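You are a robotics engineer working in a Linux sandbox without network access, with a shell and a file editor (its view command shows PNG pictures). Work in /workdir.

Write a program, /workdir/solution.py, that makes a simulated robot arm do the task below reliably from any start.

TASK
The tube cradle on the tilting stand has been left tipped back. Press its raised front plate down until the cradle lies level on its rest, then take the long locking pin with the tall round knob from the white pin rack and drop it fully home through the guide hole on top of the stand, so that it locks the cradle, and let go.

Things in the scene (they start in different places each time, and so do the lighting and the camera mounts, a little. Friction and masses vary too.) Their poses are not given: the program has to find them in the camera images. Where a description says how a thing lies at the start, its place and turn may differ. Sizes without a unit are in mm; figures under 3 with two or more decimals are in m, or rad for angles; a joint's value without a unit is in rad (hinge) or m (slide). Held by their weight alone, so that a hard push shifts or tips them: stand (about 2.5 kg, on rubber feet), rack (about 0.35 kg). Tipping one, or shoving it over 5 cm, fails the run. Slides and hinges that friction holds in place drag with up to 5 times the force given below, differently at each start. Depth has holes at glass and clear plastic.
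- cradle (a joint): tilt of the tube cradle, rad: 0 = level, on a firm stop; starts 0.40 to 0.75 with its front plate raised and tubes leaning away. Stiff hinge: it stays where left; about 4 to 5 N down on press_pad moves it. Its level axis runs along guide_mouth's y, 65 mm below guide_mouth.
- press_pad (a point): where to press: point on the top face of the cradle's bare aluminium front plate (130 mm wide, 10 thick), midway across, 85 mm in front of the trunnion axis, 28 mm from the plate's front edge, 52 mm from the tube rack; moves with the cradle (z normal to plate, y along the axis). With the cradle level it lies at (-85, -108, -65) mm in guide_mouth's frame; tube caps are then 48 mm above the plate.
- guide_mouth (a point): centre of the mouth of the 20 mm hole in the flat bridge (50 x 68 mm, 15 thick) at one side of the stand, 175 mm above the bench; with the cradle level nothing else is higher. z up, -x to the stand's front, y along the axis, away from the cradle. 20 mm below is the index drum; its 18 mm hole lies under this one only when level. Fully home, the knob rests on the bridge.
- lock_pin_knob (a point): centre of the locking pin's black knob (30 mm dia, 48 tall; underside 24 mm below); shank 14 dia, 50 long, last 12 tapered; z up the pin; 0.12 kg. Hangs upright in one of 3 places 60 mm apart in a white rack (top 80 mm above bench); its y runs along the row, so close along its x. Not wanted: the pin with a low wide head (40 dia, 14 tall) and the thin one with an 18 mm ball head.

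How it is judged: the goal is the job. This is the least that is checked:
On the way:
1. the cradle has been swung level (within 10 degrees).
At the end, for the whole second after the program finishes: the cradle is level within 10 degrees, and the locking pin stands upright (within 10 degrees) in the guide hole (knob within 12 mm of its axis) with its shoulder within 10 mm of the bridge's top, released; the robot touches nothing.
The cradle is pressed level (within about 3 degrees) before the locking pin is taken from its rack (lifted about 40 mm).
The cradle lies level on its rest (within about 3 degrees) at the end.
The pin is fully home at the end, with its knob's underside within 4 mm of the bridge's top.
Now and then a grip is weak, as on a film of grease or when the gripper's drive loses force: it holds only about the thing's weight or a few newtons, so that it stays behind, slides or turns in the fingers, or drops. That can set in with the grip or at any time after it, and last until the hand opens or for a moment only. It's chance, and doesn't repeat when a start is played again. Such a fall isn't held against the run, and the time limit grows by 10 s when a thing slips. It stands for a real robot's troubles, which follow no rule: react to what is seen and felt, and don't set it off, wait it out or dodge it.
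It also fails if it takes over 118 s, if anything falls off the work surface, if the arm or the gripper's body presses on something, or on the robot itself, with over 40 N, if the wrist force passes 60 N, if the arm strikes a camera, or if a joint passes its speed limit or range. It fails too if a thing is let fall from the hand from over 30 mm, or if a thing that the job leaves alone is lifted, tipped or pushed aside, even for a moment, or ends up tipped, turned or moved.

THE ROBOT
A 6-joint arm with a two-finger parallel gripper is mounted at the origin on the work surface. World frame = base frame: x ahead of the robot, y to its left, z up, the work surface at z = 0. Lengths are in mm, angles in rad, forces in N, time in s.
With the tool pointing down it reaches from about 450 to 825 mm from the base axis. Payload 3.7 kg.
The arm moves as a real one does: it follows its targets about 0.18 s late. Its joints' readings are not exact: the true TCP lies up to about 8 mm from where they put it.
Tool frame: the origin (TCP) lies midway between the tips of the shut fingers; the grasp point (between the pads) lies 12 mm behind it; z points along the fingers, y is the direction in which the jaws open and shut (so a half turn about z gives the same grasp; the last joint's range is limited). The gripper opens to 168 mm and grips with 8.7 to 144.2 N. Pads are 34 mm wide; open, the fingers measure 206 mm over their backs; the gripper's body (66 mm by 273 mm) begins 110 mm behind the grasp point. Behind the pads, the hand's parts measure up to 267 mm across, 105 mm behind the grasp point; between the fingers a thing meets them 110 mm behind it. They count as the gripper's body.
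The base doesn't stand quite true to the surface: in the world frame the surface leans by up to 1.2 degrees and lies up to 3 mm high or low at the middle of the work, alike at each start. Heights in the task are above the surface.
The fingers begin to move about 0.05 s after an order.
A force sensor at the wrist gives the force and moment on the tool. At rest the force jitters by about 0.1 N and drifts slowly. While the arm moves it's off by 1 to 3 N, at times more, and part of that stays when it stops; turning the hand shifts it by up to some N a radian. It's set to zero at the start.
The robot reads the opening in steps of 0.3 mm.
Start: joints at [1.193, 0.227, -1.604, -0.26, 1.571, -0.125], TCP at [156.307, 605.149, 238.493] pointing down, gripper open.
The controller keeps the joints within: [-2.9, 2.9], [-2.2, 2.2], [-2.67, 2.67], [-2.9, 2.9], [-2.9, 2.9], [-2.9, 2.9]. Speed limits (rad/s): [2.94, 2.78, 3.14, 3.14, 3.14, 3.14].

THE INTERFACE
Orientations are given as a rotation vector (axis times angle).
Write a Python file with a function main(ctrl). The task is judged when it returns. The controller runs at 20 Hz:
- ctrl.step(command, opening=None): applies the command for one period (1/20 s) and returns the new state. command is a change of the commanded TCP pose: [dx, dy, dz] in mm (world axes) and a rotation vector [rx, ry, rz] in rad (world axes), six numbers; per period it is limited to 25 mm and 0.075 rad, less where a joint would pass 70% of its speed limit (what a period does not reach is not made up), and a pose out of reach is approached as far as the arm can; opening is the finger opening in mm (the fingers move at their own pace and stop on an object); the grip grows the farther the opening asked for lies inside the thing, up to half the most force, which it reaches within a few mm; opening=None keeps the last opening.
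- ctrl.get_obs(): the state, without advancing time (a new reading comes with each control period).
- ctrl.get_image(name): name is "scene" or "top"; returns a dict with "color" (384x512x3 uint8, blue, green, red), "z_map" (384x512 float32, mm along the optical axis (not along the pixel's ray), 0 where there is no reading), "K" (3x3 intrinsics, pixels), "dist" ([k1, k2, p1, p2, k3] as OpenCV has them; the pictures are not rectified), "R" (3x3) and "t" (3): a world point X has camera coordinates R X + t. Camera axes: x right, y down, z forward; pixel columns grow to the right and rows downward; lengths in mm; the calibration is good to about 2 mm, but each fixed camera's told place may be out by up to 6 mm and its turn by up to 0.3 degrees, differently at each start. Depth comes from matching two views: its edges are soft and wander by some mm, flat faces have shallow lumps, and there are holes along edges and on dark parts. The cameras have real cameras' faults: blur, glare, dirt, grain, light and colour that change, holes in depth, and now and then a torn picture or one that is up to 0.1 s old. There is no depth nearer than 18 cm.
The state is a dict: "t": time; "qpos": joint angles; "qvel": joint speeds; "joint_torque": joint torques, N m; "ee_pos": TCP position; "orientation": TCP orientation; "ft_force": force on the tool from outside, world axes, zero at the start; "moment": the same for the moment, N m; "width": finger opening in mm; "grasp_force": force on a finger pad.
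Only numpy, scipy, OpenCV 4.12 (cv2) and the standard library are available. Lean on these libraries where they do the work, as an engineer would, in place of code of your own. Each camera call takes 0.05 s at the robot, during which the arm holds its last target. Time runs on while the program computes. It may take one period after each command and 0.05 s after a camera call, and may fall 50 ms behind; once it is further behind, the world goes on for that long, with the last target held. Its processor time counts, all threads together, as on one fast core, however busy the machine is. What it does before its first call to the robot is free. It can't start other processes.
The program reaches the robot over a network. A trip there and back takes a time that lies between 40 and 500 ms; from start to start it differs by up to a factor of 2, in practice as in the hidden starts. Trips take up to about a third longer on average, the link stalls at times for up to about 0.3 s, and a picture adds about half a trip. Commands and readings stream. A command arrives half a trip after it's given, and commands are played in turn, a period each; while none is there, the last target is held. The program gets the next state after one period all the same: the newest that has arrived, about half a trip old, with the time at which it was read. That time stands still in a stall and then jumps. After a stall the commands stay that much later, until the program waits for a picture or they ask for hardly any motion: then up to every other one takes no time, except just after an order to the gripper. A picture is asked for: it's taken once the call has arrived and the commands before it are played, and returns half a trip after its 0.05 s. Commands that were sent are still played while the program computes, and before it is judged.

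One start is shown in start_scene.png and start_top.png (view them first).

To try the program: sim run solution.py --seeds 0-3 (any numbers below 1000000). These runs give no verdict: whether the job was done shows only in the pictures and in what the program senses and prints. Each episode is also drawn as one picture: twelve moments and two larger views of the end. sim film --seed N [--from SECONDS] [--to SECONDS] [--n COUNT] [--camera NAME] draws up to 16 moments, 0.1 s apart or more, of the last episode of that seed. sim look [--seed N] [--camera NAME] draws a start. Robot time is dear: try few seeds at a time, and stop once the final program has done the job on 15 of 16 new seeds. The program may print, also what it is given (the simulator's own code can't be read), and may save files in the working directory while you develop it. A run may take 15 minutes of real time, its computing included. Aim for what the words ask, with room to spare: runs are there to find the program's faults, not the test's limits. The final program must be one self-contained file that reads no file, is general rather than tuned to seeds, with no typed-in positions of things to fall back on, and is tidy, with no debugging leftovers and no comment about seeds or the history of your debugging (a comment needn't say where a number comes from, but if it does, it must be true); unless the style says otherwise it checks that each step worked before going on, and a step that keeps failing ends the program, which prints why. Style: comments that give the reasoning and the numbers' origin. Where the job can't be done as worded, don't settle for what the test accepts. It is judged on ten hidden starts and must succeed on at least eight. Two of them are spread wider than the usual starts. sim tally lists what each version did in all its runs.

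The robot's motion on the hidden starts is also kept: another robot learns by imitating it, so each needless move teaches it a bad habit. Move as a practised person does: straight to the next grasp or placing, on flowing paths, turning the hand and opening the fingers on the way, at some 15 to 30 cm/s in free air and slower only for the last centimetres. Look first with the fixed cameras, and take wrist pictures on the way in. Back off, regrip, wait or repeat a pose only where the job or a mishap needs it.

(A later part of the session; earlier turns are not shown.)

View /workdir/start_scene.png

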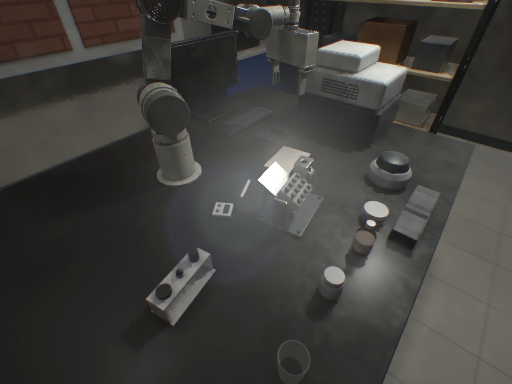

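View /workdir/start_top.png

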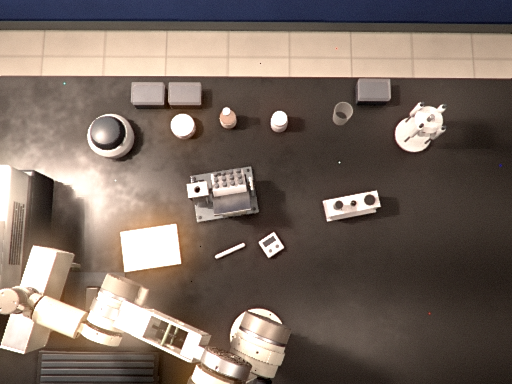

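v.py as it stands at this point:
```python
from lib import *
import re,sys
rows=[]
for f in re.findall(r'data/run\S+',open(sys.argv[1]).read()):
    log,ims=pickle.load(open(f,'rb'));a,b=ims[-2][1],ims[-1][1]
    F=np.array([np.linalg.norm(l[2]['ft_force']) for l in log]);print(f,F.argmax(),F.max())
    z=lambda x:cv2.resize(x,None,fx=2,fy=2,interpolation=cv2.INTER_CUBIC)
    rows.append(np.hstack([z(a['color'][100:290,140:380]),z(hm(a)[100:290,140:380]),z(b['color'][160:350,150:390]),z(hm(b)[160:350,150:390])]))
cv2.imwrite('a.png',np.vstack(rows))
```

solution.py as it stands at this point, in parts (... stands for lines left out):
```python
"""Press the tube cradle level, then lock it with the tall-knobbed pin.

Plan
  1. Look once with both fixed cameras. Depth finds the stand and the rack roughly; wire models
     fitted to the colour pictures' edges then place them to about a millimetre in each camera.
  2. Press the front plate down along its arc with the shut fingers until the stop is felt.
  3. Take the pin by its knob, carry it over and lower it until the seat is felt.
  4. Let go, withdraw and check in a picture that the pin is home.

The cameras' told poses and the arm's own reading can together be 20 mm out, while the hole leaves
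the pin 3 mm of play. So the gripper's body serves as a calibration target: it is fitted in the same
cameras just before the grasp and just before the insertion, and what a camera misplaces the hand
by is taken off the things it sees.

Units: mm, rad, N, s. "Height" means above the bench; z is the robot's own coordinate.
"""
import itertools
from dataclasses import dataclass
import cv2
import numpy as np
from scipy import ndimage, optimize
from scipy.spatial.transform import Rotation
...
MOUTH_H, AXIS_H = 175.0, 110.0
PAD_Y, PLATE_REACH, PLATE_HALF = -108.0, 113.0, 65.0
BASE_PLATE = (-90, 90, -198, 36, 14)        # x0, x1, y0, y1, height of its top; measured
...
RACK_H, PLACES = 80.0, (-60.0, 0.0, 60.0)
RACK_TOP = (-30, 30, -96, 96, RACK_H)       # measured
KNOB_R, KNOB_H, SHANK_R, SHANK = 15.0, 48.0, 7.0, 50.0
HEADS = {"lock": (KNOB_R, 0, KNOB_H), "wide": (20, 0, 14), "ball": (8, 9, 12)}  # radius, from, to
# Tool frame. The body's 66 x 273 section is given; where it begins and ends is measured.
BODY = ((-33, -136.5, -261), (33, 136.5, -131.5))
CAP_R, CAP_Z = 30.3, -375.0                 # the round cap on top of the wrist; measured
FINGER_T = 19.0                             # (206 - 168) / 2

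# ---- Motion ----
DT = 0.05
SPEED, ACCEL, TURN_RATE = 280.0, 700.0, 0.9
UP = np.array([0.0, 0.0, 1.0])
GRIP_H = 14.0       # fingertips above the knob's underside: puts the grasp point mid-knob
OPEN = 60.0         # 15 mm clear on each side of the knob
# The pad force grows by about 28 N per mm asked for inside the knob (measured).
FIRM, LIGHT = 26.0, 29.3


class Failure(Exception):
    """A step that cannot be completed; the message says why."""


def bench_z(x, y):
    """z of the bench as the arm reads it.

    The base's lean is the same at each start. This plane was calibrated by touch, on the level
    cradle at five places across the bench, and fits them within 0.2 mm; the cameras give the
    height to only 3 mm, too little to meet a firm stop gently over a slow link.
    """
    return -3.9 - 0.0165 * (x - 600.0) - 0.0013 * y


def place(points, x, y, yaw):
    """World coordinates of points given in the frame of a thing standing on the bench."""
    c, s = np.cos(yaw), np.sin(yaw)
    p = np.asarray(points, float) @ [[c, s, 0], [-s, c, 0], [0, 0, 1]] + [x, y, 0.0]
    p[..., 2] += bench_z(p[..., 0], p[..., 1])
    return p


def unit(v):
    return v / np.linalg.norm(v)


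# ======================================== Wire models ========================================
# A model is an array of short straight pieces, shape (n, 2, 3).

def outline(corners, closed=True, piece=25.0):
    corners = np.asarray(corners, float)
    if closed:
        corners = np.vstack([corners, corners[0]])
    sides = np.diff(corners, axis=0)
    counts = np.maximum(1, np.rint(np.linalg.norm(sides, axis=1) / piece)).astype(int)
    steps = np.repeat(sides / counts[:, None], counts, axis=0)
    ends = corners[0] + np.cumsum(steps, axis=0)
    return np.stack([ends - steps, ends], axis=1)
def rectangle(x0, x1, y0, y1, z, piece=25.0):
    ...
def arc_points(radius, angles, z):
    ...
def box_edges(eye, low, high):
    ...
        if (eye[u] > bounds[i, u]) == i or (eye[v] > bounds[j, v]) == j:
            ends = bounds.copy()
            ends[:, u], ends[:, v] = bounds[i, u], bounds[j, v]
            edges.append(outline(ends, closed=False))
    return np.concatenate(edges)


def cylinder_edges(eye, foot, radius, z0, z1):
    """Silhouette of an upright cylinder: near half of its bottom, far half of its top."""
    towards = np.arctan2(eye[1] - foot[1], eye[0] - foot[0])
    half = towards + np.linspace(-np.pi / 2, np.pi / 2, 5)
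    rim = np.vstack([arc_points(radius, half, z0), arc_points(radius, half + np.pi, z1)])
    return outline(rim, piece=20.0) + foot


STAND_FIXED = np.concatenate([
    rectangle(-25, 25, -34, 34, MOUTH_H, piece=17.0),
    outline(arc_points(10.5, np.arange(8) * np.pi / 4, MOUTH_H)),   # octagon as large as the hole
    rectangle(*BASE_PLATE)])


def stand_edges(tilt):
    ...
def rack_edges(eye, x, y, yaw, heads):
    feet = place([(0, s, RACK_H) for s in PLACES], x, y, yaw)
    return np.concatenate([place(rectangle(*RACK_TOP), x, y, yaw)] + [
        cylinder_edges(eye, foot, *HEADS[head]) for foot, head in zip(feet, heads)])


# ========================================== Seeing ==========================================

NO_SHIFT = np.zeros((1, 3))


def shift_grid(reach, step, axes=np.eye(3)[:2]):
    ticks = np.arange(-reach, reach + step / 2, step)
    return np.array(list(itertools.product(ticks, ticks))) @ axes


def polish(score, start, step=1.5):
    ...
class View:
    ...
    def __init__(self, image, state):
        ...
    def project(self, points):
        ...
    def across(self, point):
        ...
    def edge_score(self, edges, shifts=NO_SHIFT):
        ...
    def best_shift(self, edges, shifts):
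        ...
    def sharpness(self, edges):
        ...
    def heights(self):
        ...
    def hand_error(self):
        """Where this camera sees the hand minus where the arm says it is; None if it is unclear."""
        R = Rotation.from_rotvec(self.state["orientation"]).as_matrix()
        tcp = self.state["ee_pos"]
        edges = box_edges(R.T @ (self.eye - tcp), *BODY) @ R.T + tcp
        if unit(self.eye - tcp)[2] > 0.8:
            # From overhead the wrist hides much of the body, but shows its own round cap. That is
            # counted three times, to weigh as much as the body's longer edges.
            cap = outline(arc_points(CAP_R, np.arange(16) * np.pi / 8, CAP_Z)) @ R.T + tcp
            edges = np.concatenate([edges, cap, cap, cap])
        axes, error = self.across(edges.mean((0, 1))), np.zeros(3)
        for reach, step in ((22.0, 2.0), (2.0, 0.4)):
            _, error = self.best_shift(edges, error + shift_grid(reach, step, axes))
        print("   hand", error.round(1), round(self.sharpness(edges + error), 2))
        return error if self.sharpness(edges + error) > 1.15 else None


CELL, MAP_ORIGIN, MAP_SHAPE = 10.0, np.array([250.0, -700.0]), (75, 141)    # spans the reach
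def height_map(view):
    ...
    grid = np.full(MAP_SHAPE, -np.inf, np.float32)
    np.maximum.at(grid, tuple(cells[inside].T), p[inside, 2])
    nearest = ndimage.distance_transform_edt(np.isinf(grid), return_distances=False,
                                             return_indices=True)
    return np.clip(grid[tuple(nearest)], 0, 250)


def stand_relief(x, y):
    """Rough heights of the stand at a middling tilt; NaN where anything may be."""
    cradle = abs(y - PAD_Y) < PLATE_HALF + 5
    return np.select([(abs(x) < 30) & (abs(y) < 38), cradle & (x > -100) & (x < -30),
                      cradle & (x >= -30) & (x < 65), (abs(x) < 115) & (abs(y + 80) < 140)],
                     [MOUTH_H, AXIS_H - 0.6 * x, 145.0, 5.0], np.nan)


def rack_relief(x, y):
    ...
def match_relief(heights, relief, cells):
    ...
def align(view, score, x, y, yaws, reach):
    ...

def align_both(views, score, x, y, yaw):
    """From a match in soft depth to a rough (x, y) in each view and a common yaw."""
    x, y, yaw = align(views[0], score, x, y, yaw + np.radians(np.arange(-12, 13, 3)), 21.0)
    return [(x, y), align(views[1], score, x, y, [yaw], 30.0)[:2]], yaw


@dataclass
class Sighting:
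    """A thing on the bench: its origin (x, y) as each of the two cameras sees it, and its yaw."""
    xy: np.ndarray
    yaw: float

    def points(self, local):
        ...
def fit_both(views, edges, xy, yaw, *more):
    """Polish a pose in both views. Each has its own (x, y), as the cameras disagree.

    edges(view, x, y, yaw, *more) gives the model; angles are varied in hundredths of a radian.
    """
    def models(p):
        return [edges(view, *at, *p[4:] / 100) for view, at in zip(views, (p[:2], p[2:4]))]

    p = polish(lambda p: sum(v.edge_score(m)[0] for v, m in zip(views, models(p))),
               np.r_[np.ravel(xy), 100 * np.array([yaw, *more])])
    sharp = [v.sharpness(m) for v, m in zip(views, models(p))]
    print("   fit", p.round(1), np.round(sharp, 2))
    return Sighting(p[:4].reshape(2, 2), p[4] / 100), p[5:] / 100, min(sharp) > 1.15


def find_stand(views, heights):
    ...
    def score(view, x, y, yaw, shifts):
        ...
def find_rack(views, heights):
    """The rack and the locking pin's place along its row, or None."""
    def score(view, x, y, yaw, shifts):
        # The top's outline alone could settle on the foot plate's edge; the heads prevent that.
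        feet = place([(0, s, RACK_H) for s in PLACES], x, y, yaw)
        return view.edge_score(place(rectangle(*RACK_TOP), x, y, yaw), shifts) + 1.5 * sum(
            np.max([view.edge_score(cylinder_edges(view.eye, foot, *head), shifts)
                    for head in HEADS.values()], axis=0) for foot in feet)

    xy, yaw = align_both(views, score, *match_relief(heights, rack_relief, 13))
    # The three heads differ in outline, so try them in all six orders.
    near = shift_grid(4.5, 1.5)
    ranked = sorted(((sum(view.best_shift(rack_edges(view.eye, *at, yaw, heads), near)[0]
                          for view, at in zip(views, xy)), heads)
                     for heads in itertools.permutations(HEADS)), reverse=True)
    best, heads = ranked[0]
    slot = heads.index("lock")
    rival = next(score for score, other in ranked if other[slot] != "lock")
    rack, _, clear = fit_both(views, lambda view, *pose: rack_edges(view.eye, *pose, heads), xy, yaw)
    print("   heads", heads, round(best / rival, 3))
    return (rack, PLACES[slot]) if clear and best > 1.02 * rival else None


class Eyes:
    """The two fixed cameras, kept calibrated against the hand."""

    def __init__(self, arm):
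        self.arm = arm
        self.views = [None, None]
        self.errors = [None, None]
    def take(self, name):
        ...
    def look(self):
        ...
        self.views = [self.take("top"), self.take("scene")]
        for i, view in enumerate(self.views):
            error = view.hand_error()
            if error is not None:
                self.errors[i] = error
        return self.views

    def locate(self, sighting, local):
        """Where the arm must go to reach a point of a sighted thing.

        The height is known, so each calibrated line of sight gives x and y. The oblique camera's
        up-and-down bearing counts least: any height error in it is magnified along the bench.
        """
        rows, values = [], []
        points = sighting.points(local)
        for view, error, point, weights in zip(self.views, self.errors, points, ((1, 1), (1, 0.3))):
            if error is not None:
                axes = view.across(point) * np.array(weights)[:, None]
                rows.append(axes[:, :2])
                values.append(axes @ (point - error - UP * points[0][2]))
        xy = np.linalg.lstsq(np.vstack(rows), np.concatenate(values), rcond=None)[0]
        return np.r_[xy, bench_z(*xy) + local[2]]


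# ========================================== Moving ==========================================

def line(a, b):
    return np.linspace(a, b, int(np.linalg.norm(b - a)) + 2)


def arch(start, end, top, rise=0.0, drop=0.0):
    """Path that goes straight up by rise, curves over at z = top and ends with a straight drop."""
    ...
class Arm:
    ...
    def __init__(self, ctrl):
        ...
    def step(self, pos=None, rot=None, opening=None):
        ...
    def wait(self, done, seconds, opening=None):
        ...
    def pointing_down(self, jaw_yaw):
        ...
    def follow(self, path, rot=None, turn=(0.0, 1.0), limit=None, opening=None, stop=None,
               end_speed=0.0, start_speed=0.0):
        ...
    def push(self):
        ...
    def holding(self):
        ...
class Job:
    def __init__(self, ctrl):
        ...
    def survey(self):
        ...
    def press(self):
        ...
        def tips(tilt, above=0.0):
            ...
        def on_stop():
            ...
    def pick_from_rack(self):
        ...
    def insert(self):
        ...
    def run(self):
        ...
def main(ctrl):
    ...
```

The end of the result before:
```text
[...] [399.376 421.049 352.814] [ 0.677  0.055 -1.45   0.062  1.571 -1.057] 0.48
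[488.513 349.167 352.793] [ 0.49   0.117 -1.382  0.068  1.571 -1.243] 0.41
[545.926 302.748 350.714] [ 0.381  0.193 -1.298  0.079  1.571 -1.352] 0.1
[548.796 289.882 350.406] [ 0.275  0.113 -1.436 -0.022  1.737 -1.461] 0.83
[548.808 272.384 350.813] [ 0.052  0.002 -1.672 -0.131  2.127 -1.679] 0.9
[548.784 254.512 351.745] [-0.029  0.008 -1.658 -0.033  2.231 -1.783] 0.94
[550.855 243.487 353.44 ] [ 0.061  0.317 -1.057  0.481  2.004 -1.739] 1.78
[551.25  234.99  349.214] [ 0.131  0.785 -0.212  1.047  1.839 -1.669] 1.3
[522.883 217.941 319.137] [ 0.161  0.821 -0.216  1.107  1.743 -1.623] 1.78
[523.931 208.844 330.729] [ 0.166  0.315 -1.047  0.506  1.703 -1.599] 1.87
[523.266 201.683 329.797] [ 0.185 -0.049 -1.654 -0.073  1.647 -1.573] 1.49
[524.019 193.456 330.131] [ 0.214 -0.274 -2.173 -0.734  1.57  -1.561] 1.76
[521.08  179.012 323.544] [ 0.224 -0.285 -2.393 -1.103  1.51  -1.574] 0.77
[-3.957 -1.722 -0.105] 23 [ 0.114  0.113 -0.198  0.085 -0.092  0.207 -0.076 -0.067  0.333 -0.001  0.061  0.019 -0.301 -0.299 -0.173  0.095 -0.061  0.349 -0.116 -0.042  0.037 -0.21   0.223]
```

```bash
cd /workdir; cp solution.py v1.py; python3 - <<'E'
s=open('solution.py').read()
def rep(a,b):
    global s
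    assert s.count(a)==1,(a,s.count(a)); s=s.replace(a,b)
def between(a,b,new):
    global s
    i=s.index(a);j=s.index(b,i) if b else len(s);s=s[:i]+new+s[j:]

rep('''  4. Let go, withdraw and check in a picture that the pin is home.
''','''  4. Let go, withdraw and check in a picture that the pin is home.
If the pin slips, it is looked for and taken again, from the rack or lying on the bench.
''')
between('# ---- Motion ----','class Failure','''# The arm's links, fitted to its reported joint angles and TCP poses.
SHOULDER_Z, SIDE_OFFSET, WRIST_LINK, TOOL_LENGTH = 309.6, 78.0, 230.2, 313.4
ELBOW_SPAN = (200.0, 640.0)     # shoulder to joint 4: well inside what the 335 + 326 links allow
ROLL_LIMIT = 2.78               # joint 6 ends at 2.9

# ---- Motion and grip ----
DT = 0.05
SPEED, ACCEL = 280.0, 700.0
TURN_RATE = 0.7     # tilting the hand turns the elbow about twice as fast, so stay well under 3.14
LAG = 0.9           # from a command to the reading of its effect: 0.6 to 0.9 s were measured
UP = np.array([0.0, 0.0, 1.0])
GRIP_H = 14.0       # fingertips above the knob's underside: puts the grasp point mid-knob
OPEN, NEARLY_SHUT = 60.0, 44.0
# Openings asked for on the 30 mm knob. FIRM gives the full 72 N. LIGHT gives about 14 N (measured):
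# ample for a 1.2 N pin, yet a blocked pin slides in the pads before the wrist is overloaded.
FIRM, LIGHT = 26.0, 29.3
SOUND_GRIP = 55.0   # a FIRM grip that reads less is a weak one
LEAN = np.pi / 4    # hand's lean for a lying pin: half of the quarter turn that stands it upright


''')
between('    The base\'s lean','def place','''    The base's lean is the same at each start. This plane was calibrated by touch, on the level
    cradle at places all over the bench, and fits them within 0.4 mm. The cameras give the height
    to only 3 mm, too little to meet a firm stop gently over a slow link.
    """
    return -3.95 - 0.0172 * (x - 600.0) - 0.001 * y


''')
rep('''def unit(v):
    return v / np.linalg.norm(v)
''','''def unit(v):
    return v / np.linalg.norm(v)


def heading(yaw):
    return np.array([np.cos(yaw), np.sin(yaw), 0.0])


def azimuth(v):
    return np.arctan2(v[1], v[0])
''')
between('def cylinder_edges','STAND_FIXED =','''def cylinder_edges(eye, foot, radius, start, end, axis=UP):
    """Silhouette of a cylinder: the near half of its farther end, the far half of its nearer."""
    to_eye = eye - foot
    if to_eye @ axis < 0:
        start, end = end, start
    near = unit(to_eye - axis * (to_eye @ axis))
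    half = arc_points(radius, np.linspace(-np.pi / 2, np.pi / 2, 5), 0.0)[:, :2]
    half = half @ [near, np.cross(axis, near)]
    return outline(np.vstack([axis * start + half, axis * end - half]), piece=20.0) + foot


def lying_pin_edges(eye, centre, yaw):
    """The pin on its side, with its knob's centre given and its tip towards yaw."""
    axis, half = heading(yaw), KNOB_H / 2
    return np.concatenate([cylinder_edges(eye, centre, KNOB_R, -half, half, axis),
                           cylinder_edges(eye, centre, SHANK_R, half, half + SHANK - 8, axis)])


''')
between('        print("   hand"','def stand_relief','''        return error if self.sharpness(edges + error) > SHARP else None

    def sees_knob(self, foot):
        """Whether the knob stands on a spot, give or take the pin's play in its hole."""
        edges = cylinder_edges(self.eye, foot, *HEADS["lock"])
        _, shift = self.best_shift(edges, shift_grid(4.0, 1.0))
        return self.sharpness(edges + shift) > SHARP


CELL, MAP_ORIGIN, MAP_SHAPE = 10.0, np.array([250.0, -700.0]), (75, 141)    # spans the reach


def map_cells(points):
    """Height-map cells of points; those beyond the map fall on its border."""
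    cells = np.rint((points[:, :2] - MAP_ORIGIN) / CELL).astype(int)
    return tuple(np.clip(cells, 0, np.array(MAP_SHAPE) - 1).T)


def height_map(views):
    """Heights from the first view, its holes (glare, dark parts) filled from the other."""
    heights = np.full(MAP_SHAPE, -np.inf, np.float32)
    for view in views:
        points = view.heights()
        layer = np.full(MAP_SHAPE, -np.inf, np.float32)
        np.maximum.at(layer, map_cells(points), points[:, 2])
        heights = np.where(np.isinf(heights), layer, heights)
    heights[[0, -1]] = heights[:, [0, -1]] = -np.inf
    nearest = ndimage.distance_transform_edt(np.isinf(heights), return_distances=False,
                                             return_indices=True)
    return np.clip(heights[tuple(nearest)], 0, 250)


''')
rep("NO_SHIFT = np.zeros((1, 3))\n","NO_SHIFT = np.zeros((1, 3))\nSHARP = 1.15        # see View.sharpness; right fits measured 1.25 to 2\n")
rep('''    print("   fit", p.round(1), np.round(sharp, 2))
''','')
rep("min(sharp) > 1.15","min(sharp) > SHARP")
rep('''    print("   heads", heads, round(best / rival, 3))
''','')
rep('''    rack, _, clear = fit_both(views, lambda view, *pose: rack_edges(view.eye, *pose, heads), xy, yaw)
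''','''    rack, _, clear = fit_both(views, lambda view, *pose: rack_edges(view.eye, *pose, heads),
                              xy, yaw)
''')
between('class Eyes:','    def locate','''def find_lying_pin(views, before, errors, near, ruled_out):
    """The fallen pin within 200 mm of a spot, or None.

    A black knob on a dark bench is faint among the other things' edges, so only edges count that
    were not there in the earlier views. ruled_out(points) tells where it can't be lying.
    """
    def new_edges(i, centre, yaw, shifts):
        edges = lying_pin_edges(views[i].eye, centre + errors[i], yaw)
        return (views[i].edge_score(edges, shifts) - before[i].edge_score(edges, shifts))

    origin = np.r_[near[:2], bench_z(*near[:2]) + KNOB_R]
    shifts = shift_grid(200.0, 5.0)
    shifts = shifts[~ruled_out(origin + shifts)]
    yaws = np.radians(np.arange(0, 360, 15))
    scores = np.array([new_edges(0, origin, yaw, shifts) + new_edges(1, origin, yaw, shifts)
                       for yaw in yaws])
    # The grid is coarse for so thin a thing: look again round the best few, each view on its own.
    fits, close = [], shift_grid(6.0, 1.5)
    for k in np.argsort(scores, axis=None)[-8:]:
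        i, j = np.unravel_index(k, scores.shape)
        centre = place((0, 0, KNOB_R), *(origin + shifts[j])[:2], 0.0)
        for yaw in yaws[i] + np.radians([-8, -4, 0, 4, 8]):
            each = [new_edges(v, centre, yaw, close) for v in (0, 1)]
            xy = [(centre + errors[v] + close[each[v].argmax()]) for v in (0, 1)]
            fits.append((each[0].max() + each[1].max(), yaw, xy))
    _, yaw, seen = max(fits, key=lambda fit: fit[0])
    sharp = max(view.sharpness(lying_pin_edges(view.eye, p, yaw)) for view, p in zip(views, seen))
    # Slide each point along its line of sight to the height of the pin's axis.
    xy = [(p + (p - view.eye) * (bench_z(*p[:2]) + KNOB_R - p[2]) / (p - view.eye)[2])[:2]
          for view, p in zip(views, seen)]
    return Sighting(np.array(xy), yaw) if sharp > SHARP else None


class Eyes:
    """The two fixed cameras (0 top, 1 scene), kept calibrated against the hand."""

    def __init__(self, arm):
        self.arm = arm
        self.views = [None, None]
        self.errors = [None, None]

    def take(self, name):
        image = self.arm.ctrl.get_image(name)
        self.arm.state = self.arm.ctrl.get_obs()
        return View(image, self.arm.state)

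    def look(self, calibrate=True):
        """Take both pictures. A camera that can't make out the hand keeps its last calibration."""
        # The top picture matters most and comes second, when the arm has fully settled.
        scene = self.take("scene")
        self.views = [self.take("top"), scene]
        self.arm.resync()
        for i, view in enumerate(self.views):
            error = view.hand_error() if calibrate else None
            if error is not None:
                self.errors[i] = error
        return self.views

''')
between('        rows, values = [], []','# ========================================== Moving','''        rows, values = [], []
        points = sighting.points(local)
        weights = ((1.0, 1.0), (0.6, 0.2))
        for view, error, point, weight in zip(self.views, self.errors, points, weights):
            axes = view.across(point) * np.array(weight)[:, None]
            rows.append(axes[:, :2])
            values.append(axes @ (point - error - UP * points[0][2]))
        xy = np.linalg.lstsq(np.vstack(rows), np.concatenate(values), rcond=None)[0]
        return np.r_[xy, bench_z(*xy) + local[2]]


''')
between('def line(a, b):',None,'''def line(*points):
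    return np.array(points, float)


def arch(start, end, top, rise=0.0, drop=0.0):
    """Path that goes straight up by rise, curves over at z = top and ends with a straight drop."""
    a, b = start + UP * rise, end + UP * drop
    top = max(top, a[2], b[2])
    over_a, over_b = np.r_[a[:2], top], np.r_[b[:2], top]
    middle = (over_a + over_b) / 2
    t = np.linspace(0, 1, 200)[:, None]
    curve = np.vstack([(1 - t) ** 2 * p + 2 * t * (1 - t) * q + t ** 2 * r
                       for p, q, r in ((a, over_a, middle), (middle, over_b, b))])
    # A long sweep bows outwards, rather than cut in nearer the base than the arm can point down.
    inner = min(450.0, np.linalg.norm(a[:2]), np.linalg.norm(b[:2]))
    bow = heading(azimuth(middle)) * max(0.0, inner - np.linalg.norm(middle[:2]))
    share = np.linalg.norm((curve - a)[:, :2], axis=1) / max(np.linalg.norm((b - a)[:2]), 1e-6)
    return np.vstack([start, curve + bow * np.sin(np.pi * share)[:, None], end])


def posture(pos, rot):
    """(distance from shoulder to joint 4, angle of joint 6) that a tool pose needs."""
    x_axis, _, z_axis = rot.as_matrix().T
    wrist = pos - TOOL_LENGTH * z_axis
    outward = heading(azimuth(wrist) - np.arcsin(SIDE_OFFSET / np.linalg.norm(wrist[:2])))
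    link = unit(UP * (z_axis @ outward) - outward * z_axis[2])
    elbow = wrist - WRIST_LINK * link - UP * SHOULDER_Z
    return (np.hypot(elbow @ outward, elbow[2]),
            np.arctan2(x_axis @ np.cross(z_axis, link), x_axis @ link))


def reachable(pos, rot):
    span, roll = posture(pos, rot)
    return ELBOW_SPAN[0] < span < ELBOW_SPAN[1] and abs(roll) < ROLL_LIMIT


def within_roll(pos, rot):
    """rot, turned about the fingers just as far as joint 6 demands."""
    roll = posture(pos, rot)[1]
    return rot * Rotation.from_euler("z", np.clip(roll, -ROLL_LIMIT, ROLL_LIMIT) - roll)


def both_ways(jaw_yaw, lean=0.0):
    """The two orientations with level jaws along jaw_yaw, pointing down but for a lean.

    A positive lean points the fingers towards jaw_yaw + pi/2.
    """
    tilt = Rotation.from_rotvec(heading(jaw_yaw) * lean)
    return [tilt * Rotation.from_euler("xz", [np.pi, jaw_yaw + turn])
            for turn in (np.pi / 2, -np.pi / 2)]


class Arm:
    """Streams smooth motion, keeping track of the pose commanded so far."""

    def __init__(self, ctrl):
        self.ctrl = ctrl
        self.state = ctrl.get_obs()
        self.pos = np.array(self.state["ee_pos"], float)
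        self.rot = Rotation.from_rotvec(self.state["orientation"])
        self.sent = []      # every position commanded

    @property
    def push(self):
        """Upward force on the tool."""
        return self.state["ft_force"][2]

    @property
    def holding(self):
        return self.state["grasp_force"] > 0.3 and abs(self.state["width"] - 2 * KNOB_R) < 3.0

    def step(self, pos=None, rot=None, opening=None):
        pos = self.pos if pos is None else np.array(pos)
        rot = self.rot if rot is None else rot
        command = np.r_[pos - self.pos, (rot * self.rot.inv()).as_rotvec()]
        self.state = self.ctrl.step(command, opening)
        self.pos, self.rot = pos, rot
        self.sent.append(pos)

    def wait(self, seconds, opening=None, until=lambda: False):
        """Hold still for the given time, or less if until() comes true; returns whether it did."""
        for _ in range(round(seconds / DT)):
            self.step(opening=opening)
            if until():
                return True
        return False

    def resync(self):
        """At rest: adopt the arm's own pose if the controller has cut a command short."""
        rot = Rotation.from_rotvec(self.state["orientation"])
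        if (np.linalg.norm(self.state["ee_pos"] - self.pos) > 3.0
                or (rot * self.rot.inv()).magnitude() > 0.02):
            self.pos, self.rot = np.array(self.state["ee_pos"], float), rot

    def nearest(self, rots):
        return min(rots, key=lambda rot: (rot * self.rot.inv()).magnitude())

    def turn_to(self, pos, rot):
        """Rotation vector to rot at pos; the long way round if the short one crosses a limit."""
        short = (rot * self.rot.inv()).as_rotvec()
        rolls = posture(self.pos, self.rot)[1], posture(pos, rot)[1]
        halfway = posture((self.pos + pos) / 2, Rotation.from_rotvec(short / 2) * self.rot)[1]
        return short if abs(halfway - np.mean(rolls)) < np.pi / 2 else short - 2 * np.pi * unit(short)

    def follow(self, path, rot=None, turn=(0.0, 1.0), limit=None, opening=None, stop=None,
               start_speed=0.0, end_speed=0.0):
        """Run along a path as fast as SPEED, ACCEL, TURN_RATE and limit(z) allow.

        The hand turns to rot between the two shares of the way given by turn, and opening(point)
        orders the fingers. Returns True if stop() ended the move early.
        """
        knots = np.r_[0, np.cumsum(np.linalg.norm(np.diff(path, axis=0), axis=1))]
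        total = max(knots[-1], 1e-3)
        s, ds = np.linspace(0, total, int(2 * total) + 20, retstep=True)
        points = np.column_stack([np.interp(s, knots, axis) for axis in path.T])
        rot0, rotvec = self.rot, np.zeros(3) if rot is None else self.turn_to(path[-1], rot)
        u = np.clip((s / total - turn[0]) / (turn[1] - turn[0]), 0, 1)
        turned = u * u * (3 - 2 * u)

        tangent = ndimage.gaussian_filter1d(np.gradient(points, ds, axis=0), 6, 0, mode="nearest")
        bend = np.linalg.norm(np.gradient(tangent, ds, axis=0), axis=1) + 1e-9
        spin = np.gradient(turned, ds) * np.linalg.norm(rotvec) + 1e-9
        v = np.minimum(SPEED, np.minimum(np.sqrt(ACCEL / bend), TURN_RATE / spin))
        if limit:
            v = np.minimum(v, limit(points[:, 2]))
        v[0], v[-1] = min(v[0], start_speed), min(v[-1], end_speed)
        ramp = 2 * ACCEL * s                    # v^2 may change by no more than this on the way
        v2 = np.minimum.accumulate(v ** 2 - ramp) + ramp
        v = np.sqrt(np.maximum(np.minimum.accumulate((v2 + ramp)[::-1])[::-1] - ramp, 0))
        times = np.r_[0, np.cumsum(2 * ds / (v[1:] + v[:-1]))]

        for t in np.linspace(0, times[-1], max(1, round(times[-1] / DT)) + 1)[1:]:
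            point = np.array([np.interp(t, times, axis) for axis in points.T])
            self.step(point, Rotation.from_rotvec(rotvec * np.interp(t, times, turned)) * rot0,
                      opening(point) if opening else None)
            if stop and stop():
                return True
        return False

    def grip(self):
        """Close on the knob. A grip that reads weak is opened and made again."""
        for retry in (True, True, False):
            self.wait(0.1)                      # lets the lagging arm arrive
            if self.wait(LAG + 0.6, FIRM, lambda: self.state["grasp_force"] > SOUND_GRIP):
                break
            if not (retry and self.holding):
                break
            print("the grip is weak: gripping again")
            self.wait(0.2, NEARLY_SHUT)
        return self.holding


# ========================================== The job ==========================================

# The hand's underside in the tool frame, for checking clearance: the body, and the fingers
# standing NEARLY_SHUT apart.
HAND_POINTS = np.array(
    list(itertools.product((-33, 0, 33), np.linspace(-136.5, 136.5, 15), (-117, -160, -210, -261)))
    + list(itertools.product((-17, 0, 17), (-41, -22, 22, 41), (0, -20, -50, -85))))


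class Job:
    def __init__(self, ctrl):
        self.arm = Arm(ctrl)
        self.eyes = Eyes(self.arm)
        self.tip = None     # the held pin's tip, in the tool frame
        self.survey()

    def survey(self):
        for _ in range(4):      # a picture may be torn or dazzled
            self.first_views = self.eyes.look()
            self.heights = height_map(self.first_views)
            stand = find_stand(self.first_views, self.heights)
            rack = find_rack(self.first_views, self.heights)
            if stand and rack and all(error is not None for error in self.eyes.errors):
                (self.stand, self.tilt), (self.rack, self.slot) = stand, rack
                return
        raise Failure("the stand, the rack or the hand can't be made out in the pictures")

    def over_stand(self, margin):
        """z of the stand's highest part (with the cradle level), plus a margin."""
        return bench_z(*self.stand.xy[0]) + MOUTH_H + margin

    def press(self, tilt):
        """Swing the cradle down onto its rest with the shut fingers."""
        arm = self.arm
        origin = self.eyes.locate(self.stand, (0, 0, AXIS_H))[:2]
        # The plate rises towards its front edge, so it is the fingertips' front edge that touches.
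        # That edge rides on one spot of the plate, and the tips end up flat over press_pad.
        radius = 80.0 + FINGER_T

        def tips(angle):
            local = np.broadcast_arrays(FINGER_T - radius * np.cos(angle), PAD_Y,
                                        AXIS_H + radius * np.sin(angle))
            return place(np.stack(local, -1), *origin, self.stand.yaw)

        level, touch = tips(0.0), tips(tilt) + UP * 10.0
        arm.follow(arch(arm.pos, touch, self.over_stand(60.0)),
                   within_roll(level, arm.nearest(both_ways(self.stand.yaw))), turn=(0.0, 0.9),
                   opening=lambda _: 0.0, end_speed=50.0)
        # The hinge drags with 25 N at most; more than that means something is in the way.
        jammed = arm.follow(np.vstack([touch, tips(np.linspace(tilt, 0.01, 60))]),
                            limit=lambda z: np.clip(4.0 * (z - level[2]), 3.0, 50.0),
                            stop=lambda: arm.push > 35.0, start_speed=50.0, end_speed=3.0)

        # On the rest the force grows by up to 40 N/mm (measured near the base, where the arm is
        # stiffest), and is felt only after LAG. So creep at a pace set by the gap that will be left
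        # once the commands under way have been played, down to 0.6 mm/s: 20 N in one LAG.
        felt, on_rest = [], False
        while not (jammed or on_rest) and arm.pos[2] > level[2] - 8.0:
            gap = arm.state["ee_pos"][2] - level[2]
            under_way = arm.sent[-round(LAG / DT)][2] - arm.pos[2]
            arm.step(arm.pos - UP * DT * np.clip(0.6 + 2.0 * (gap - under_way), 0.6, 3.0))
            felt.append(arm.push)
            on_rest = gap < 2.5 and arm.push > np.median(felt[-25:]) + 3.0      # 2.5 mm: 1.5 degrees
            jammed = arm.push > 35.0
        too_low = arm.state["ee_pos"][2] < level[2] - 2.5
        arm.step(arm.pos + UP * 3.0)            # unload at once
        if too_low or not on_rest:
            arm.follow(line(arm.pos, arm.pos + UP * 100.0), start_speed=60.0)
            raise Failure("the cradle's rest was not felt at the level height")

    def take_from_rack(self):
        arm, eyes = self.arm, self.eyes
        local = (0, self.slot, RACK_H + GRIP_H)
        # Pause with the tips 15 mm over the knob, to calibrate where it matters.
        hover = eyes.locate(self.rack, local) + UP * (KNOB_H - GRIP_H + 15.0)
        clear = self.over_stand(0.0)
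        # Coming from the plate, the fingers open only once they are above the tubes.
        arm.follow(arch(arm.pos, hover, clear + 45.0, max(0.0, clear - 20.0 - arm.pos[2]), 10.0),
                   within_roll(hover, arm.nearest(both_ways(self.rack.yaw))), turn=(0.15, 0.9),
                   opening=lambda point: OPEN if point[2] > clear else None, start_speed=60.0)
        arm.wait(0.15)
        eyes.look()
        grasp = eyes.locate(self.rack, local)
        arm.follow(line(arm.pos, grasp + UP * 40.0, grasp), limit=lambda z: 110.0,
                   opening=lambda point: NEARLY_SHUT if point[2] < grasp[2] + 25.0 else None)
        self.tip = np.array([0.0, 0.0, GRIP_H + SHANK])
        return arm.grip()

    def insert(self):
        """Carry the pin to the guide hole, lower it home and let go; False if it is lost."""
        arm, eyes = self.arm, self.eyes
        mouth = eyes.locate(self.stand, (0, 0, MOUTH_H))
        rot = self.upright(mouth)
        # The tip waits 30 mm over the mouth: a pin that has slid in the fingers still clears it.
        hover = mouth - rot.apply(self.tip) + UP * 30.0
        # A pin in the rack must rise by its shank's length; a lying one must clear all, then turn.
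        rise = max(SHANK + 10.0, self.over_stand(-40.0) - arm.pos[2])
        if arm.follow(arch(arm.pos, hover, hover[2] + 15.0, rise, 2.0), rot, turn=(0.2, 0.95),
                      stop=lambda: not arm.holding):
            return False
        arm.wait(0.15)
        eyes.look()
        mouth = eyes.locate(self.stand, (0, 0, MOUTH_H))
        # The taper finds the hole from about 6 mm. After a miss, try that far round the first aim,
        # first across the jaws, which is where a pin can sit off-centre or askew.
        jaw = unit(rot.apply([0, 1, 0]) * [1, 1, 0])
        across = np.cross(UP, jaw)
        for offset in (0 * jaw, 7 * across, -7 * across, 7 * jaw, -7 * jaw, 14 * across,
                       -14 * across):
            if not arm.holding:
                return False
            if self.lower(mouth, offset):
                arm.wait(0.2, OPEN)
                arm.follow(line(arm.pos, arm.pos + UP * 90.0))
                return True
            print("the pin's tip met the bridge: trying beside that spot")
        raise Failure("the pin does not go into the guide hole; it is still in the hand")

    def upright(self, mouth):
        """The hand's orientation that holds the pin upright over the hole."""
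        arm = self.arm
        pin = unit(arm.rot.apply(self.tip))
        if pin[2] < -0.9:
            # Not turning the hand lets aiming errors at the rack and at the hole cancel.
            return within_roll(mouth, arm.rot)
        # A pin picked up lying: tip it down, with the hand leaning sideways as seen from the base,
        # where it costs the least reach.
        tipped = Rotation.from_rotvec(unit(np.cross(UP, pin)) * np.pi / 2) * arm.rot
        swing = azimuth(mouth) - azimuth(tipped.apply([0, 1, 0]))
        return Rotation.from_rotvec(UP * ((swing + np.pi / 2) % np.pi - np.pi / 2)) * tipped

    def lower(self, mouth, offset):
        """Lower the pin beside the mouth by offset. On a miss, lift it clear and return False."""
        arm = self.arm
        level = mouth - arm.rot.apply(self.tip)     # the TCP when the tip is in the mouth's plane
        # The fingers' lowest corner must stay above the bridge, even if the pin has been pushed up.
        corner = 17.0 * abs(arm.rot.apply([1, 0, 0])[2])
        depth = min(SHANK + 2.0, level[2] - mouth[2] - corner - 3.0)
        free = arm.push
        # A grip that is already weak must not be eased further.
        ease = LIGHT if arm.state["grasp_force"] > SOUND_GRIP else None

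        def blocked():
            return arm.push - free > 6.0            # moving alone shifts the reading by up to 3 N

        # Slow where the tip finds the hole, and again for the seat.
        entry = 25.0 if not offset.any() else 10.0
        path = line(arm.pos, level + offset + UP * 6.0, level + offset - UP * 15.0,
                    level + offset / 2 - UP * depth)
        hit = arm.follow(path, opening=lambda _: ease, stop=blocked, limit=lambda z: np.interp(
            level[2] - z, [-20, -4, 8, 16, 38, 48], [90, entry, entry, 55, 55, 5]))
        hit = hit or arm.wait(LAG, until=blocked)
        # Deeper than the taper it is in the hole; a pin that has slid down seats early.
        if not hit or level[2] - arm.state["ee_pos"][2] > 12.0:
            return True
        # The tip stands on the bridge, which tells how far the pin has been pushed up the pads.
        arm.wait(LAG)
        self.tip = self.tip + arm.rot.inv().apply(UP * (level[2] - arm.state["ee_pos"][2]))
        arm.follow(line(arm.pos, arm.state["ee_pos"] + UP * 8.0))
        arm.wait(LAG)
        return False

    def pin_is_home(self, view):
        return view.sees_knob(self.stand.points((0, 0, MOUTH_H))[1])

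    def pin_in_rack(self, view):
        return view.sees_knob(self.rack.points((0, self.slot, RACK_H))[1])

    def stand_aside(self, spot):
        """Take the arm out of both cameras' way, and their pictures of a spot."""
        arm = self.arm
        # The oblique camera stands on the right, so the arm goes left: 0.7 rad is about 400 mm.
        yaw = min(azimuth(spot) + 0.7, 1.3)
        aside = heading(yaw) * 560.0 + UP * self.over_stand(110.0)
        arm.follow(arch(arm.pos, aside, aside[2], max(0.0, self.over_stand(30.0) - arm.pos[2])),
                   arm.nearest(both_ways(yaw)), turn=(0.2, 1.0))
        arm.wait(0.15)
        return self.eyes.look(calibrate=False)

    def obstacles(self, points):
        """Height of what stood at each point before the pin fell."""
        seen = self.heights[map_cells(points + self.eyes.errors[0])]
        origin = self.eyes.locate(self.stand, (0, 0, 0))
        x, y, _ = Rotation.from_euler("z", -self.stand.yaw).apply(points - origin).T
        x0, x1, y0, y1, base = BASE_PLATE
        # Depth blurs the stand and shows its cradle tipped, so the stand is taken from its sizes.
        return np.select([(abs(x) < 45) & (abs(y) < 36),
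                          (x > -PLATE_REACH) & (x < 50) & (y > y0 + 6) & (y < 0),
                          (x > x0) & (x < x1) & (y > y0) & (y < y1),
                          (abs(x) < x1 + 25) & (y > y0 - 25) & (y < y1 + 25)],
                         [MOUTH_H, AXIS_H + 48.0, base, 0.0], np.where(seen > 15.0, seen, 0.0))

    def lying_grasp(self, centre, yaw, lean, room=0.0):
        """(TCP, orientation) for a knob lying with the tip towards yaw; None if it can't be had."""
        rots = both_ways(yaw - np.pi / 2, lean)
        # The pads' lowest corner stays 4 mm above the bench.
        height = 17.0 * abs(np.sin(lean)) + 4.0
        pos = centre + rots[0].apply(UP) * (KNOB_R - height) / np.cos(lean)
        rots = [rot for rot in rots if reachable(pos, rot) and reachable(pos + UP * 180.0, rot)]
        if not rots:
            return None
        hand = pos + rots[0].apply(HAND_POINTS)
        hand = (hand + shift_grid(room + 2.0, room + 2.0)[:, None]).reshape(-1, 3)
        free = self.obstacles(hand) < hand[:, 2] - bench_z(hand[:, 0], hand[:, 1])
        return (pos, self.arm.nearest(rots)) if free.all() else None

    def lies_free(self, centre, yaw):
        """Whether a pin there lies flat, square to the arm, and leaves room for the leaning hand."""
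        shank = centre + heading(yaw) * np.linspace(0, KNOB_H / 2 + SHANK + 10.0, 8)[:, None]
        return (abs(np.cos(yaw - azimuth(centre))) < 0.6 and not self.obstacles(shank).any()
                and self.lying_grasp(centre, yaw, LEAN, room=10.0) is not None)

    def set_down(self, pos, rot, opening=None):
        """Come down on a pose at the bench from above everything else."""
        arm = self.arm
        top = self.over_stand(30.0)
        rise, drop = max(0.0, top - 15.0 - arm.pos[2]), top - 15.0 - pos[2]
        way = np.linalg.norm((pos - arm.pos)[:2]) + rise + drop
        free = arm.push
        if arm.follow(arch(arm.pos, pos, top + 30.0, rise, drop), rot,
                      turn=(rise / way * 0.8, 1.0 - drop / way * 0.8), opening=lambda _: opening,
                      limit=lambda z: np.interp(z - pos[2], [0, 30, 120], [10, 50, SPEED]),
                      stop=lambda: arm.push - free > 12.0):
            arm.follow(line(arm.pos, np.r_[arm.pos[:2], top]), start_speed=200.0)
            raise Failure("the hand met something on its way down to the bench")

    def take_lying(self, pin):
        """Grip the lying pin with the hand leaning over its knob, ready to be tipped upright.

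        Where it has no room for that, the pin is first moved to the nearest spot that has.
        """
        arm = self.arm
        centre, yaw = self.eyes.locate(pin, (0, 0, KNOB_R)), pin.yaw
        if not self.lies_free(centre, yaw):
            leans = [lean for lean in (0.0, 0.35, -0.35, LEAN, -LEAN)
                     if self.lying_grasp(centre, yaw, lean, room=3.0)]
            spots = [(place((0, 0, KNOB_R), *(heading(a) * r)[:2], 0.0), a + side * np.pi / 2)
                     for r in (500.0, 560.0, 620.0) for a in np.arange(-0.8, 0.81, 0.08)
                     for side in (1, -1)]
            spots.sort(key=lambda spot: np.linalg.norm(spot[0] - centre))
            spot = leans and next((spot for spot in spots if self.lies_free(*spot)
                                   and self.lying_grasp(*spot, leans[0], room=20.0)), None)
            if not spot:
                raise Failure("the fallen pin lies where the hand has no room to take it")
            self.set_down(*self.lying_grasp(centre, yaw, leans[0]), NEARLY_SHUT)
            if not arm.grip():
                return False
            pos, _ = self.lying_grasp(*spot, leans[0])
            self.set_down(pos + UP * 1.5, Rotation.from_euler("z", spot[1] - yaw) * arm.rot)
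            if not arm.holding:
                return False
            # Swing the opened fingers round the knob, lifted by what their corners dip.
            centre, yaw = spot
            arm.wait(0.25, NEARLY_SHUT)
            pos, rot = self.lying_grasp(centre, yaw, LEAN)
            arm.follow(line(arm.pos, (arm.pos + pos) / 2 + UP * 6.0, pos), rot)
        else:
            self.set_down(*self.lying_grasp(centre, yaw, LEAN), NEARLY_SHUT)
        self.tip = arm.rot.inv().apply(centre + heading(yaw) * (KNOB_H / 2 + SHANK) - arm.pos)
        return arm.grip()

    def find_pin(self):
        """After a slip: "home", "rack", or the Sighting of the lying pin."""
        arm = self.arm
        spot = arm.state["ee_pos"]
        arm.wait(0.25, OPEN)
        # A pin that stayed behind shows from where the hand is, with no need to move away.
        if self.pin_in_rack(self.eyes.take("scene")):
            return "rack"
        for _ in range(2):
            views = self.stand_aside(spot)
            if self.pin_is_home(views[1]):
                return "home"
            if self.pin_in_rack(views[1]):
                return "rack"
            pin = find_lying_pin(views, self.first_views, self.eyes.errors, spot,
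                                 lambda points: self.obstacles(points) > 40.0)
            if pin:
                return pin
        raise Failure("the pin is not home, nor in the rack, nor to be seen lying on the bench")

    def run(self):
        self.press(self.tilt)
        pin = "rack"
        for _ in range(4):
            held = self.take_from_rack() if pin == "rack" else self.take_lying(pin)
            if held and self.insert() and self.pin_is_home(self.eyes.take("scene")):
                return
            print("the pin is not in the hand and not seen home: looking for it")
            pin = self.find_pin()
            if pin == "home":
                return
        raise Failure("the pin was lost four times")


def main(ctrl):
    try:
        Job(ctrl).run()
        print("done: the cradle is level and the pin is home")
    except Failure as failure:
        print("gave up:", failure)
''')
rep('''    xy: np.ndarray
''','''    xy: np.ndarray
''')
rep("@dataclass","@dataclass(eq=False)")
open('solution.py','w').write(s)
E
cat > off2.py <<'E'
import pickle,glob,re,time,numpy as np,cv2,solution as S
np.set_printoptions(precision=2,suppress=True,linewidth=170)
def sh(v,foot):
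    e=S.cylinder_edges(v.eye,foot,*S.HEADS['lock']);_,s=v.best_shift(e,S.shift_grid(4,1));return v.sharpness(e+s)
drops=re.findall(r'data/run\S+',open('drop.log').read())
for f in re.findall(r'data/run\S+',open('probe.log').read())+drops:
    log,ims=pickle.load(open(f,'rb'));V=[S.View(im,o) for n,im,o,i in ims];H=S.height_map(V[:2])
    (st,t),(rk,sl)=S.find_stand(V[:2],H),S.find_rack(V[:2],H)
    m=st.points((0,0,175))[1];k=rk.points((0,sl,80))[1]
    print('home',np.array([sh(v,m) for v in V[1::2]]),'up',np.array([sh(V[-1],m+S.UP*d) for d in (-10,-20,-30)]),'rack',np.array([sh(v,k) for v in V[1::2]]))
E
python3 off2.py
```

```text
home [1.02 1.02 1.08 1.55] up [1.12 1.15 1.11] rack [1.65 1.58 1.2  1.19]
home [1.52 1.45 1.35 1.53] up [1.44 1.27 1.25] rack [1.59 1.55 1.17 1.18]
home [1.14 1.16 1.19 1.6 ] up [1.46 1.39 1.23] rack [1.84 1.39 1.14 1.13]
home [1.22 1.27 1.23 1.4 ] up [1.36 1.31 1.32] rack [1.53 1.5  1.31 1.26]
home [1.2  1.19 1.15 1.46] up [1.4  1.35 1.19] rack [1.73 1.65 1.14 1.16]
home [1.22 1.18 1.12 1.6 ] up [1.54 1.54 1.38] rack [1.44 1.43 1.23 1.24]
home [1.19 1.23 1.31 1.46] up [1.19 1.26 1.27] rack [1.86 1.6  1.09 1.08]
home [1.1  1.1  1.25 1.19] up [1.22 1.33 1.33] rack [1.34 1.31 1.05 1.06]
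home [1.02 1.08 1.05] up [1.09 1.04 1.26] rack [1.64 1.58 1.11]
home [1.11 1.09 1.09] up [1.14 0.99 1.26] rack [1.76 1.48 1.2 ]
home [1.29 1.26 1.25] up [1.24 1.09 1.09] rack [1.46 1.44 1.25]
home [1.14 1.17 1.16] up [1.06 1.13 1.16] rack [1.48 1.46 1.11]
```

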